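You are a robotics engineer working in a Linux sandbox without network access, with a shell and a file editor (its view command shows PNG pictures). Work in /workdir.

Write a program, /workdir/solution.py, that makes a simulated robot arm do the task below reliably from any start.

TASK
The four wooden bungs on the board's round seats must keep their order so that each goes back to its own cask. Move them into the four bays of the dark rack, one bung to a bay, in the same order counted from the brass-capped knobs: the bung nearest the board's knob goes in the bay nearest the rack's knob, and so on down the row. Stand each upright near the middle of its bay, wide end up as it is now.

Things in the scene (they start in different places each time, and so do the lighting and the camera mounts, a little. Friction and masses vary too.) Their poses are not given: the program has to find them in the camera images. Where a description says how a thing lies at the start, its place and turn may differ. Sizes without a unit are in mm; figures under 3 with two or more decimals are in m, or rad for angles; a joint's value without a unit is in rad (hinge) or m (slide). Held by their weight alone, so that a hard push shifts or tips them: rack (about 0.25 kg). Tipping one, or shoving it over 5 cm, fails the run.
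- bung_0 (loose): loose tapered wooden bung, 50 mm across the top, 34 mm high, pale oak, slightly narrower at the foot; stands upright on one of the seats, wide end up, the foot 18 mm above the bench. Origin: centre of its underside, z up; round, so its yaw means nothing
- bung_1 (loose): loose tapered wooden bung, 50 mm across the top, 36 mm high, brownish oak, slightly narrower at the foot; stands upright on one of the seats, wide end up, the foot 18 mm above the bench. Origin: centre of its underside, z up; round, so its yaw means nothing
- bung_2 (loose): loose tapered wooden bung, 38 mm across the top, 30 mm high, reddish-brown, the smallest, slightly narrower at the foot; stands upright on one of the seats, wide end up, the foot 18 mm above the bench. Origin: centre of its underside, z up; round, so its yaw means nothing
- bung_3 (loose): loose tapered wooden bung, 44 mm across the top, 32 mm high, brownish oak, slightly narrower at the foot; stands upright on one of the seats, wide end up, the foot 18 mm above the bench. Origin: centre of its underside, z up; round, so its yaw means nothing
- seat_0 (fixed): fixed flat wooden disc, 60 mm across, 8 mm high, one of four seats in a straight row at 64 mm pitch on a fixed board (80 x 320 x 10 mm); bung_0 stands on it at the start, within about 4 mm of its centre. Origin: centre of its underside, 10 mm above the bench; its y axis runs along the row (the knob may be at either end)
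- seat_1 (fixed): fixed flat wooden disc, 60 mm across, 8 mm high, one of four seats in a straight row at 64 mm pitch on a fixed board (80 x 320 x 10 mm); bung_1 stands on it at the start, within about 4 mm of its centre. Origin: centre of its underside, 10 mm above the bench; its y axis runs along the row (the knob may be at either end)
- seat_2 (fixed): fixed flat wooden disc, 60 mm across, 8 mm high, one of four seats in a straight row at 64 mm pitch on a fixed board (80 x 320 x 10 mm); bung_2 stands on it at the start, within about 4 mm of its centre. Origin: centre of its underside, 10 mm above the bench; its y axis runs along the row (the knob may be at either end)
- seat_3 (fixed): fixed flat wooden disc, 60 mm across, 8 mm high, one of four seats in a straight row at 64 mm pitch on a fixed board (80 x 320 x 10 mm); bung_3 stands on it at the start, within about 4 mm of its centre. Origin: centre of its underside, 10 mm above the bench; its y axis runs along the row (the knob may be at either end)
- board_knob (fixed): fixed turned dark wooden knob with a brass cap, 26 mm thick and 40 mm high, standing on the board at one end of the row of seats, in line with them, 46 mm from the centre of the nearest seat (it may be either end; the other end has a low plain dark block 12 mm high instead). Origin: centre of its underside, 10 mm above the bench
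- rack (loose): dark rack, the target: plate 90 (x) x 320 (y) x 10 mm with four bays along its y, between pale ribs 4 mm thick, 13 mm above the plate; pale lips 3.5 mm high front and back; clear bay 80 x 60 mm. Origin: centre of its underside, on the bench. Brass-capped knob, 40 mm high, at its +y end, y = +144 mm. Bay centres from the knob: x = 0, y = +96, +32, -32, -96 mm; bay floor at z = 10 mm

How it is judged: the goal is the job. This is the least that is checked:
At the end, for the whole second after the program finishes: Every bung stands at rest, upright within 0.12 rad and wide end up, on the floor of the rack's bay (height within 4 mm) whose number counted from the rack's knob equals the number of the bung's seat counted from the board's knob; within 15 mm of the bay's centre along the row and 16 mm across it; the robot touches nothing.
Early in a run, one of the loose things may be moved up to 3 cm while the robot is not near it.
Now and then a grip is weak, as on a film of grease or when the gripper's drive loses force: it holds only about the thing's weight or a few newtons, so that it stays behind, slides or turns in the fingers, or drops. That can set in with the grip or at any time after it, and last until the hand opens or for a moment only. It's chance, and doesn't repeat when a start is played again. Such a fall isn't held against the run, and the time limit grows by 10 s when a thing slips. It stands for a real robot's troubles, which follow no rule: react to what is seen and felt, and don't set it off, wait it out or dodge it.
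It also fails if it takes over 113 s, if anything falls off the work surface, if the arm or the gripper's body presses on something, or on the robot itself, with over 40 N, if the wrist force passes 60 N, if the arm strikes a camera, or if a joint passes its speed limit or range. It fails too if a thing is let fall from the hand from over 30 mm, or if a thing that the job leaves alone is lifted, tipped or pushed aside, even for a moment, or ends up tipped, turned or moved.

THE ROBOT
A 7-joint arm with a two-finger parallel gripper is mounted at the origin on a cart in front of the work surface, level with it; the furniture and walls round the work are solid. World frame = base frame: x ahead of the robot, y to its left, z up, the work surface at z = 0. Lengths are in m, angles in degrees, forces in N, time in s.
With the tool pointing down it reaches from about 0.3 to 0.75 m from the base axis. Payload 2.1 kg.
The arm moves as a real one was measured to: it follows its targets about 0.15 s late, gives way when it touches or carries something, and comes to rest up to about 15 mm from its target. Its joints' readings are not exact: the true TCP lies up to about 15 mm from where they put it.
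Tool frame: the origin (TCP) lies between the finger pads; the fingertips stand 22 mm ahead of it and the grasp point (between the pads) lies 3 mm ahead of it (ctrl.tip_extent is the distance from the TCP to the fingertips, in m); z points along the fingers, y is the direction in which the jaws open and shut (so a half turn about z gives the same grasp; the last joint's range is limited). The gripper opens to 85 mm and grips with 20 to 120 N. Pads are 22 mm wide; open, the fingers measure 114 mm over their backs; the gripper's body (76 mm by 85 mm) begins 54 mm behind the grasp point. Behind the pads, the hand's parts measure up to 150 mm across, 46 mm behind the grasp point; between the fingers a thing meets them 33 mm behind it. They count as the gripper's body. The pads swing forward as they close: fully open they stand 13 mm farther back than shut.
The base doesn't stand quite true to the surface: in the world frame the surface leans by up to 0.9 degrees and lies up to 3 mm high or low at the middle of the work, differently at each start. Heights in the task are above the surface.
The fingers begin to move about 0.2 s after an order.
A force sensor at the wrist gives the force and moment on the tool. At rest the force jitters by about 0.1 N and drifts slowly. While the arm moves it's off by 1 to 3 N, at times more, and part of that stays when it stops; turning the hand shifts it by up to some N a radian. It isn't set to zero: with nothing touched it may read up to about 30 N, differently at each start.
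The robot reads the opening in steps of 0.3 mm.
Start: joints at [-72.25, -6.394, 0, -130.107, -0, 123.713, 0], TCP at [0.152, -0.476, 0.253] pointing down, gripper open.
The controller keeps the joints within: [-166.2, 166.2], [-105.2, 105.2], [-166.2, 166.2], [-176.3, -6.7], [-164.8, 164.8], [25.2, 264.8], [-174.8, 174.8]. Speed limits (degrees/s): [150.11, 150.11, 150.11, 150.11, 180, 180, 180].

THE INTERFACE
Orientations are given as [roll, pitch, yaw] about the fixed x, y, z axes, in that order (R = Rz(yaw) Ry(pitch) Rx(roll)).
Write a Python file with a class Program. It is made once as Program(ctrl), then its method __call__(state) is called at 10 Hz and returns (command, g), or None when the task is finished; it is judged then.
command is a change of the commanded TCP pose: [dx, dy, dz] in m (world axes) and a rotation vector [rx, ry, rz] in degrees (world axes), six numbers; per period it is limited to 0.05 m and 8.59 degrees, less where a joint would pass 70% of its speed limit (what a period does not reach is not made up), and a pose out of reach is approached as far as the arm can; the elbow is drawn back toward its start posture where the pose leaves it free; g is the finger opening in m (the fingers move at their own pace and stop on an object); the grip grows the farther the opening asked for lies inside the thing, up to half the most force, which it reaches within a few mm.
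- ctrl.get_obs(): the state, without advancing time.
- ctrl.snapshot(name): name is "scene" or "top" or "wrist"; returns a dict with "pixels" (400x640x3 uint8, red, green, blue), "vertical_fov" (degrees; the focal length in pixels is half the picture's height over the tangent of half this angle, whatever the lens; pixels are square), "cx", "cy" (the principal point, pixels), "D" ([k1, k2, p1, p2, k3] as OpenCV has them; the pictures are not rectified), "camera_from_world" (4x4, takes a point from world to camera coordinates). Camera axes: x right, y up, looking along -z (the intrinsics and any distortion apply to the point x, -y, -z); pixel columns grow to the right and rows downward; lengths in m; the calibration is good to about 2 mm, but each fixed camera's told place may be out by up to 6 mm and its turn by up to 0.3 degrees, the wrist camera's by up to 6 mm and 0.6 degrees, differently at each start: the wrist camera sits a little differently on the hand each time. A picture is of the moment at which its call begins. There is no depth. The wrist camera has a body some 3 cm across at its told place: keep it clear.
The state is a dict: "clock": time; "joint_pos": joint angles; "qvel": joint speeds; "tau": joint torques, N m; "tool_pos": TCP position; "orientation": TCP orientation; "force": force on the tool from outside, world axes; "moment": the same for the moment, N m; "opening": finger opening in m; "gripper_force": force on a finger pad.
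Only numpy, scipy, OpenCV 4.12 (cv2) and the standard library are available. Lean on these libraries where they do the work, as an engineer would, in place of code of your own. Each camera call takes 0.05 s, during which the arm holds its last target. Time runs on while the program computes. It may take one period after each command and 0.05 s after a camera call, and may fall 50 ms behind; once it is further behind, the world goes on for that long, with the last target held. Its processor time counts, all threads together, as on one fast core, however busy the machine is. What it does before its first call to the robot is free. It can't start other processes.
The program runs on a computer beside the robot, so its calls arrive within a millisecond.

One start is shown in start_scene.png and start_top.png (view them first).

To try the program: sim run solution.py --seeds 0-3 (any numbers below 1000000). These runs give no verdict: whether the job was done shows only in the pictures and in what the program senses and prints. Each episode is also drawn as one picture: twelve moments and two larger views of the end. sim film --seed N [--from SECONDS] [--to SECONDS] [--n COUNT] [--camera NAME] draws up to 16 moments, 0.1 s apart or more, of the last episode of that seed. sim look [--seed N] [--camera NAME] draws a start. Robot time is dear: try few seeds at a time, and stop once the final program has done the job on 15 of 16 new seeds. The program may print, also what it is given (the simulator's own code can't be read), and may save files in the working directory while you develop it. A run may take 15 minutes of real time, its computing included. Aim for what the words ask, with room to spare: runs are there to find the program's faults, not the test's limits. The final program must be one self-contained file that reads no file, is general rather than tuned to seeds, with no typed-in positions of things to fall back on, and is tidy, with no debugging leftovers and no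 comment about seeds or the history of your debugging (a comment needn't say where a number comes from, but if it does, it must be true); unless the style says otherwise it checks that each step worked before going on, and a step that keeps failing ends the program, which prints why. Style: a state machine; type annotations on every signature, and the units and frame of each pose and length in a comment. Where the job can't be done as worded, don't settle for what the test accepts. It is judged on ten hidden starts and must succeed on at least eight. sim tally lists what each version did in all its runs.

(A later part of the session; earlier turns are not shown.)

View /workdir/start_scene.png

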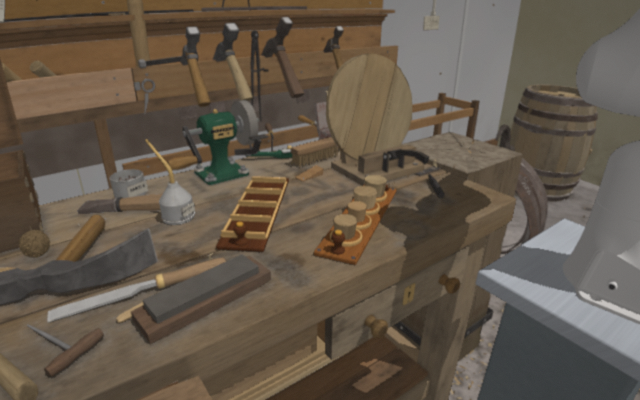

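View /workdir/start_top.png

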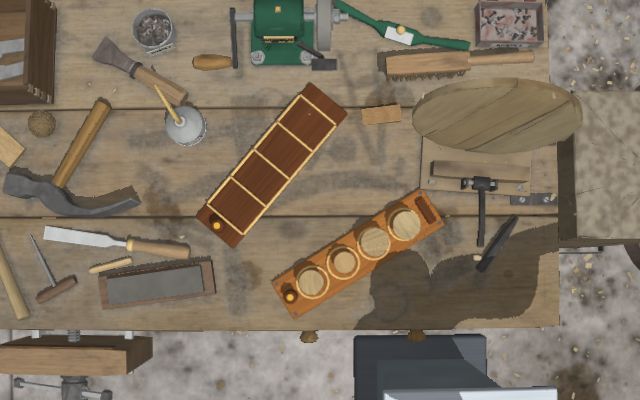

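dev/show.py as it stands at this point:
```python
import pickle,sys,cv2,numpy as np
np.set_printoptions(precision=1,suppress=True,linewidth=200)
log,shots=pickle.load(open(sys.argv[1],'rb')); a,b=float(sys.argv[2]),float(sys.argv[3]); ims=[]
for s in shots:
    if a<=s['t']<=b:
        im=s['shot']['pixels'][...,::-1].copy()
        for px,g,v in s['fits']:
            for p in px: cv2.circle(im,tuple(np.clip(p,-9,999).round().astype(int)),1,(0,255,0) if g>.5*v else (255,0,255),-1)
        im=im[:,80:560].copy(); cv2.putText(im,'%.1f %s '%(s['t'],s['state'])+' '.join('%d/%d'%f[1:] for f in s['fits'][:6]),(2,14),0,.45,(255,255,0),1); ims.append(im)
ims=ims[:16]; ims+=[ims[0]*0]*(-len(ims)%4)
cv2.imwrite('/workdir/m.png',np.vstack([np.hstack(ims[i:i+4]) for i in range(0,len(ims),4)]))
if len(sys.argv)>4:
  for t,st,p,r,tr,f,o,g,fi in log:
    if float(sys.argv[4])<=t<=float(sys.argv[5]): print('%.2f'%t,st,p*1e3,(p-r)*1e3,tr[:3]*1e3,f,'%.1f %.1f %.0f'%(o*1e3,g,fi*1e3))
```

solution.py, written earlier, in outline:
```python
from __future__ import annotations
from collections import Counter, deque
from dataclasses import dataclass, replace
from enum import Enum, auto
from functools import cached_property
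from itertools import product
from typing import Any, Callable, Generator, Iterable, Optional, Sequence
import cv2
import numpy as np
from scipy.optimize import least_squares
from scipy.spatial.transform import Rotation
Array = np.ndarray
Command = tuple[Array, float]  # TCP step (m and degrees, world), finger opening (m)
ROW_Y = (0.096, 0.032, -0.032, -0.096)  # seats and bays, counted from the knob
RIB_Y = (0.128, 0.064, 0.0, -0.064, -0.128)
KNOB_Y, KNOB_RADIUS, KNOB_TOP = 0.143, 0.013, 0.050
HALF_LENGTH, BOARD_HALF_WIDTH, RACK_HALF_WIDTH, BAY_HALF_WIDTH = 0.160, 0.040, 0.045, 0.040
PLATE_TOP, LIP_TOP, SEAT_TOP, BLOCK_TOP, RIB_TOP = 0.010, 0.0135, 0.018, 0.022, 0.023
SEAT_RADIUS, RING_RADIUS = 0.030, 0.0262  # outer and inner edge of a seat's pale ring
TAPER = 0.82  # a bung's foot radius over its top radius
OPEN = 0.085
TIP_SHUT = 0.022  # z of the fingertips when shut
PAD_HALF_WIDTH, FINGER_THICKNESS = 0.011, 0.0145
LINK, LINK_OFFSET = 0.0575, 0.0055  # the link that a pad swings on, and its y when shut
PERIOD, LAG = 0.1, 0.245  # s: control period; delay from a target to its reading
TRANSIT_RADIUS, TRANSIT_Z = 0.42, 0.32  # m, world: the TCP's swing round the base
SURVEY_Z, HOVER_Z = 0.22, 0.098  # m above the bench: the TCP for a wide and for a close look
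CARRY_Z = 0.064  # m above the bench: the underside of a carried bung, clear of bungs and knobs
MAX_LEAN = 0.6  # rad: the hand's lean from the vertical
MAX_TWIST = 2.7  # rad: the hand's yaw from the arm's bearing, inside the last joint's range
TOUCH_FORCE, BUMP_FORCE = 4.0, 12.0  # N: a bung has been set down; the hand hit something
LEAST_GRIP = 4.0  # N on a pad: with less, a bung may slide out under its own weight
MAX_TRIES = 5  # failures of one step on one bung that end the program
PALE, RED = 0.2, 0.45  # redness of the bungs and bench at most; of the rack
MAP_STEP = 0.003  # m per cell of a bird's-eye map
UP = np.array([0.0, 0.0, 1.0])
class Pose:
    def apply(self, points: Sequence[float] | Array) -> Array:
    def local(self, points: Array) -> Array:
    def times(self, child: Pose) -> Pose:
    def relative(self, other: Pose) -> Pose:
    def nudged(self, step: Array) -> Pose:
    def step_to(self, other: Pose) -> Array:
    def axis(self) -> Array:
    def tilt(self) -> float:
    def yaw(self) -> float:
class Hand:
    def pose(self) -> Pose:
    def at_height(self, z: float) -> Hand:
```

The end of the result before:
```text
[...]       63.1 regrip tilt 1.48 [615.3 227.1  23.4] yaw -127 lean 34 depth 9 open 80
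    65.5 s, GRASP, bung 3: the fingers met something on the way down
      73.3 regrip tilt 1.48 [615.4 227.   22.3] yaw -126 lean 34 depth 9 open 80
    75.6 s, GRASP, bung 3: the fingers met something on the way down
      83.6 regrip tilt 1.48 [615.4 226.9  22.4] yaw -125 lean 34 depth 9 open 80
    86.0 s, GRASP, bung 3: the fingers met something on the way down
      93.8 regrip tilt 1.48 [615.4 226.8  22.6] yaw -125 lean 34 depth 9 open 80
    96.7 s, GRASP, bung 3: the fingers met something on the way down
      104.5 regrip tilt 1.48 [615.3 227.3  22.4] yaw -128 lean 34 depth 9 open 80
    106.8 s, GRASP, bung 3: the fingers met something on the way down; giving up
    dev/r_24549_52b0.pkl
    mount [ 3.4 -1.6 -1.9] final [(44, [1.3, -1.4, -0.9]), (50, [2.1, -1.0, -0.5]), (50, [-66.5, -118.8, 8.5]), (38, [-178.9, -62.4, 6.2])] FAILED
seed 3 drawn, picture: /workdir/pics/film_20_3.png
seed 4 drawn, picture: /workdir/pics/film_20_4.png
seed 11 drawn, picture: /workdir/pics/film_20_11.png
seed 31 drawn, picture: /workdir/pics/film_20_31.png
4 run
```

```bash
cd /workdir; python3 dev/show.py dev/r_24549_52b0.pkl 35 80; cp m.png m2.png; python3 dev/show.py dev/r_24549_17c3.pkl 13 46; sim film --seed 31 --from 64 --to 66 --n 4; sim film --seed 31 --from 65.3 --to 65.6 --n 2 --camera top
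```

View /workdir/m.png

View /workdir/m2.png

View /workdir/pics/film_20_4.png

```text
picture: /workdir/pics/part_1_31.png
picture: /workdir/pics/part_2_31.png
```

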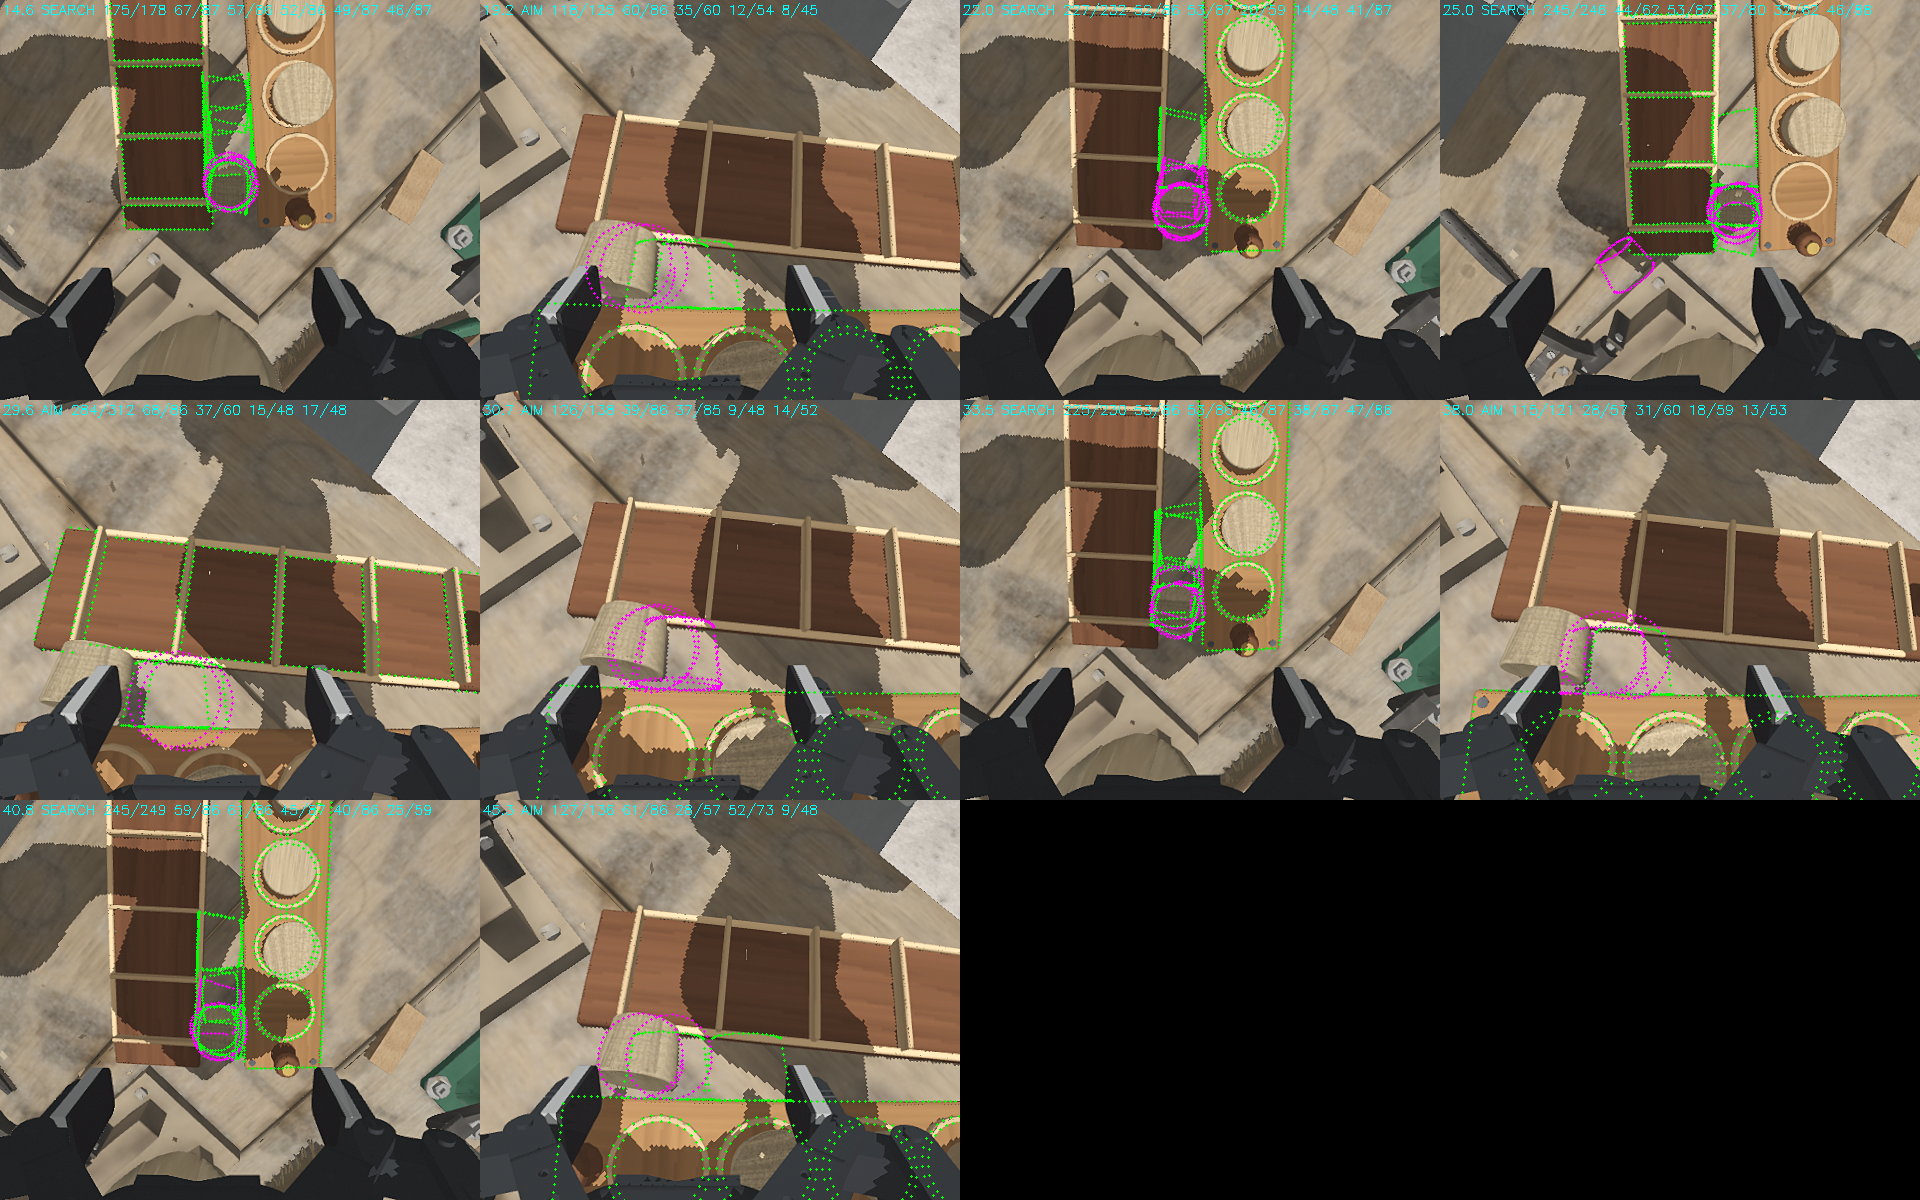

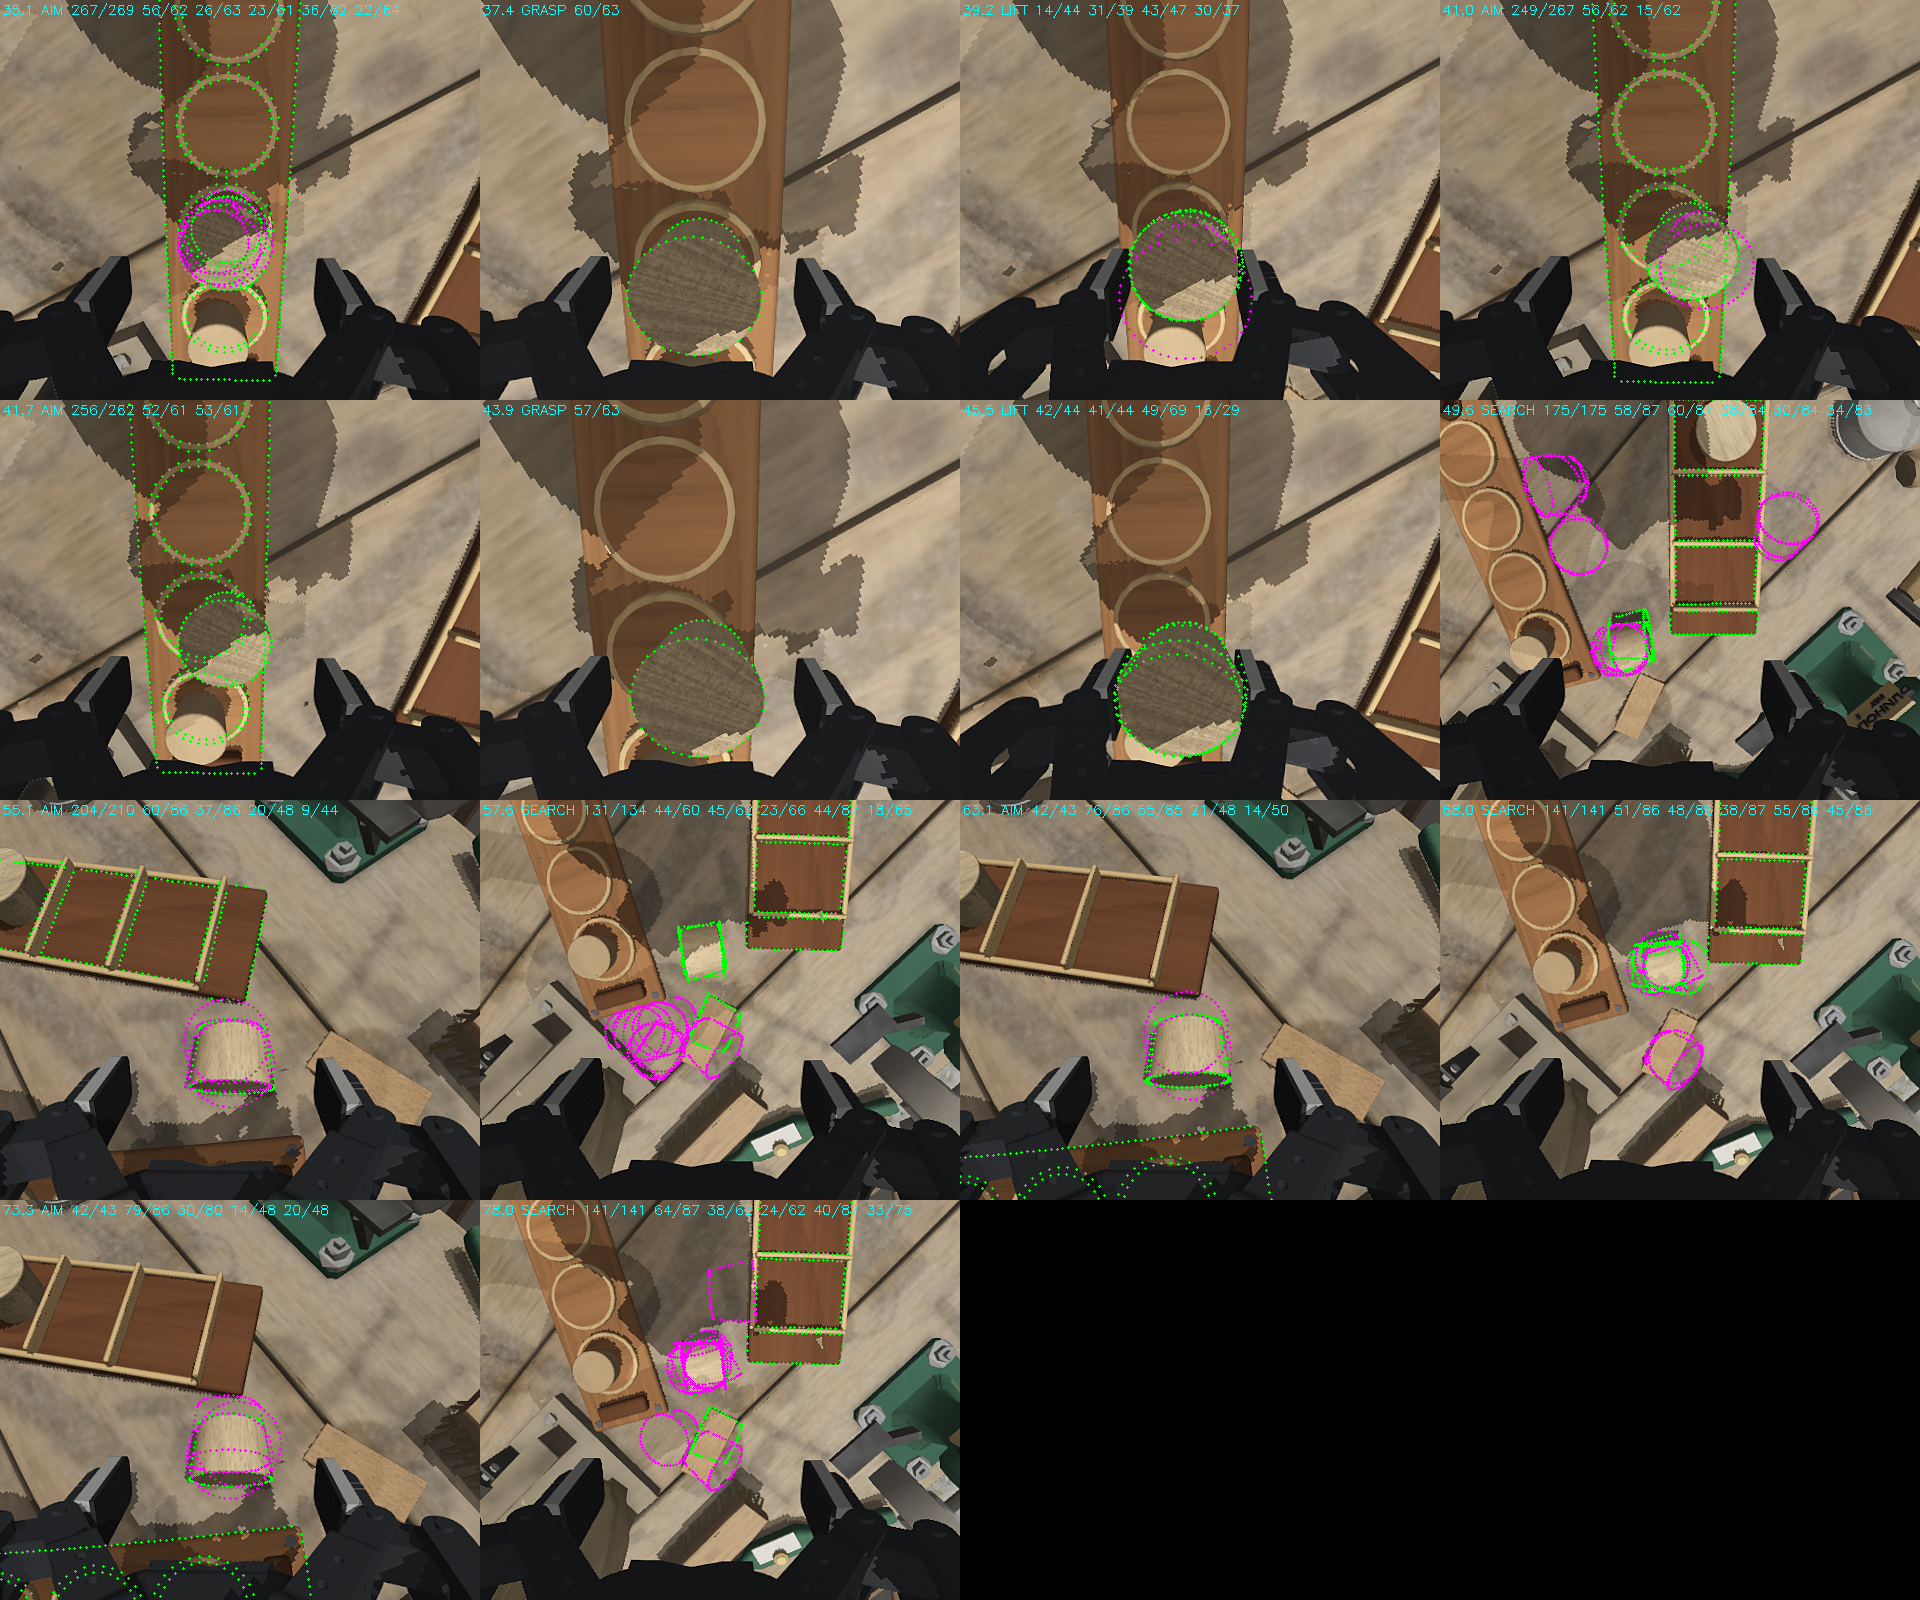

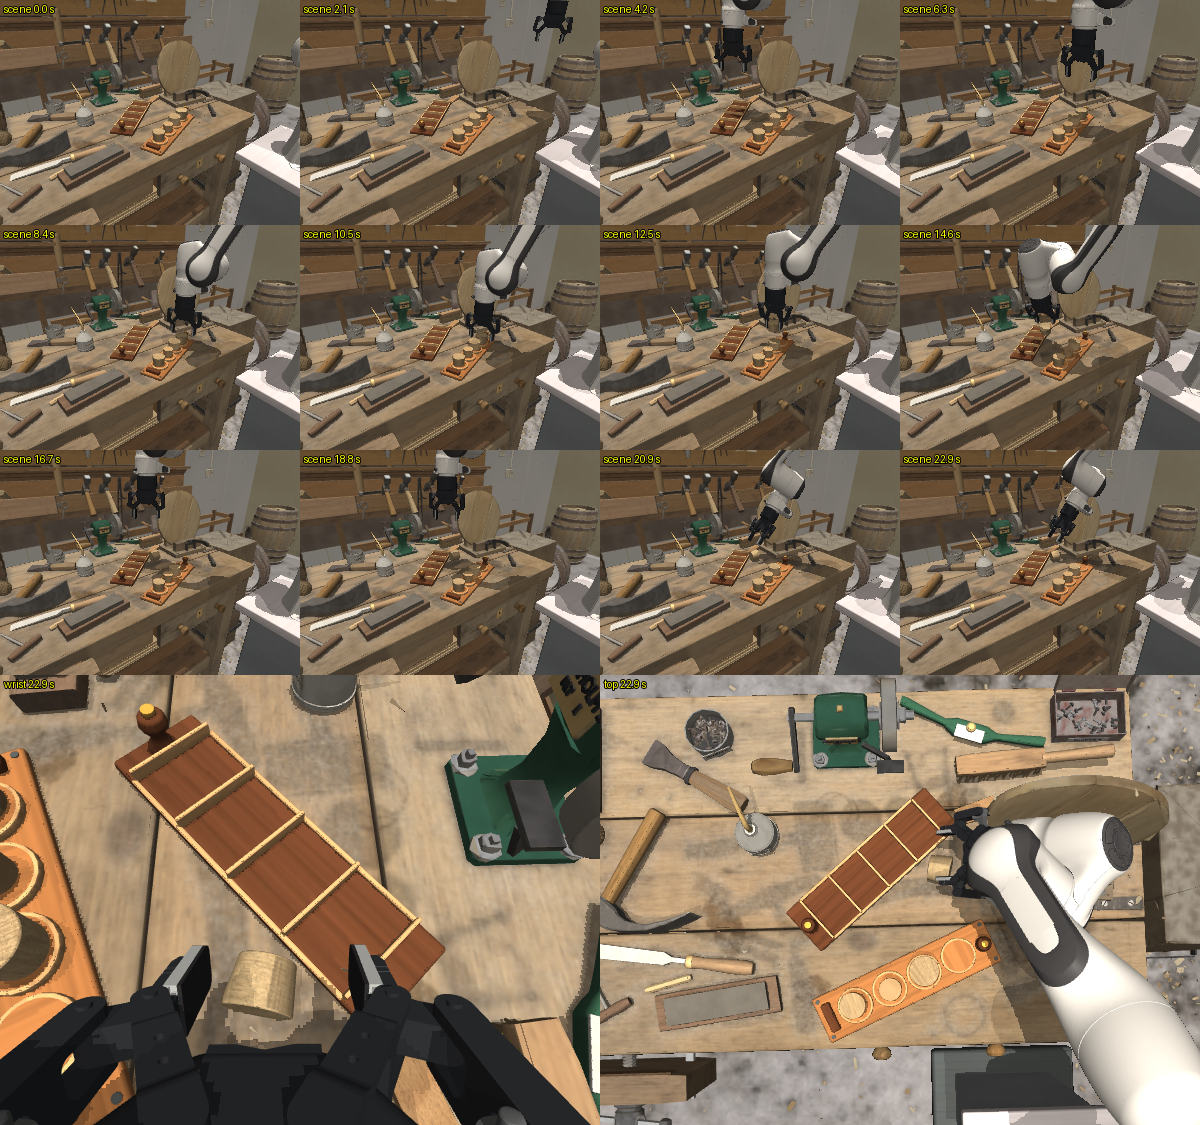

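```bash
cd /workdir; mv dev/r_* dev/drops/; cat > dev/t10.py <<'E'
import pickle,glob,sys,time; sys.path.insert(0,'.')
from solution import *
ims=[]
for f in sorted(glob.glob('dev/drops/r_*.pkl')):
    log,shots=pickle.load(open(f,'rb'))
    S=[s for s in shots if s['state']=='SEARCH' and s['cam']=='wrist']
    s=S[0] if '24549' in f else S[4]; v=View(s['shot'],s['me']); y=cv2.GaussianBlur(v.warmth-2*v.redness,(0,0),1.5)
    ims.append(np.hstack([s['shot']['pixels'][:,80:560,::-1],cv2.applyColorMap(np.clip(y[:,80:560]/.16*255,0,255).astype(np.uint8),cv2.COLORMAP_TURBO)]))
ims.append(ims[0]*0)
cv2.imwrite('m.png',np.vstack([np.hstack(ims[i:i+2]) for i in range(0,8,2)]))
E
python3 dev/t10.py
```

View /workdir/m.png

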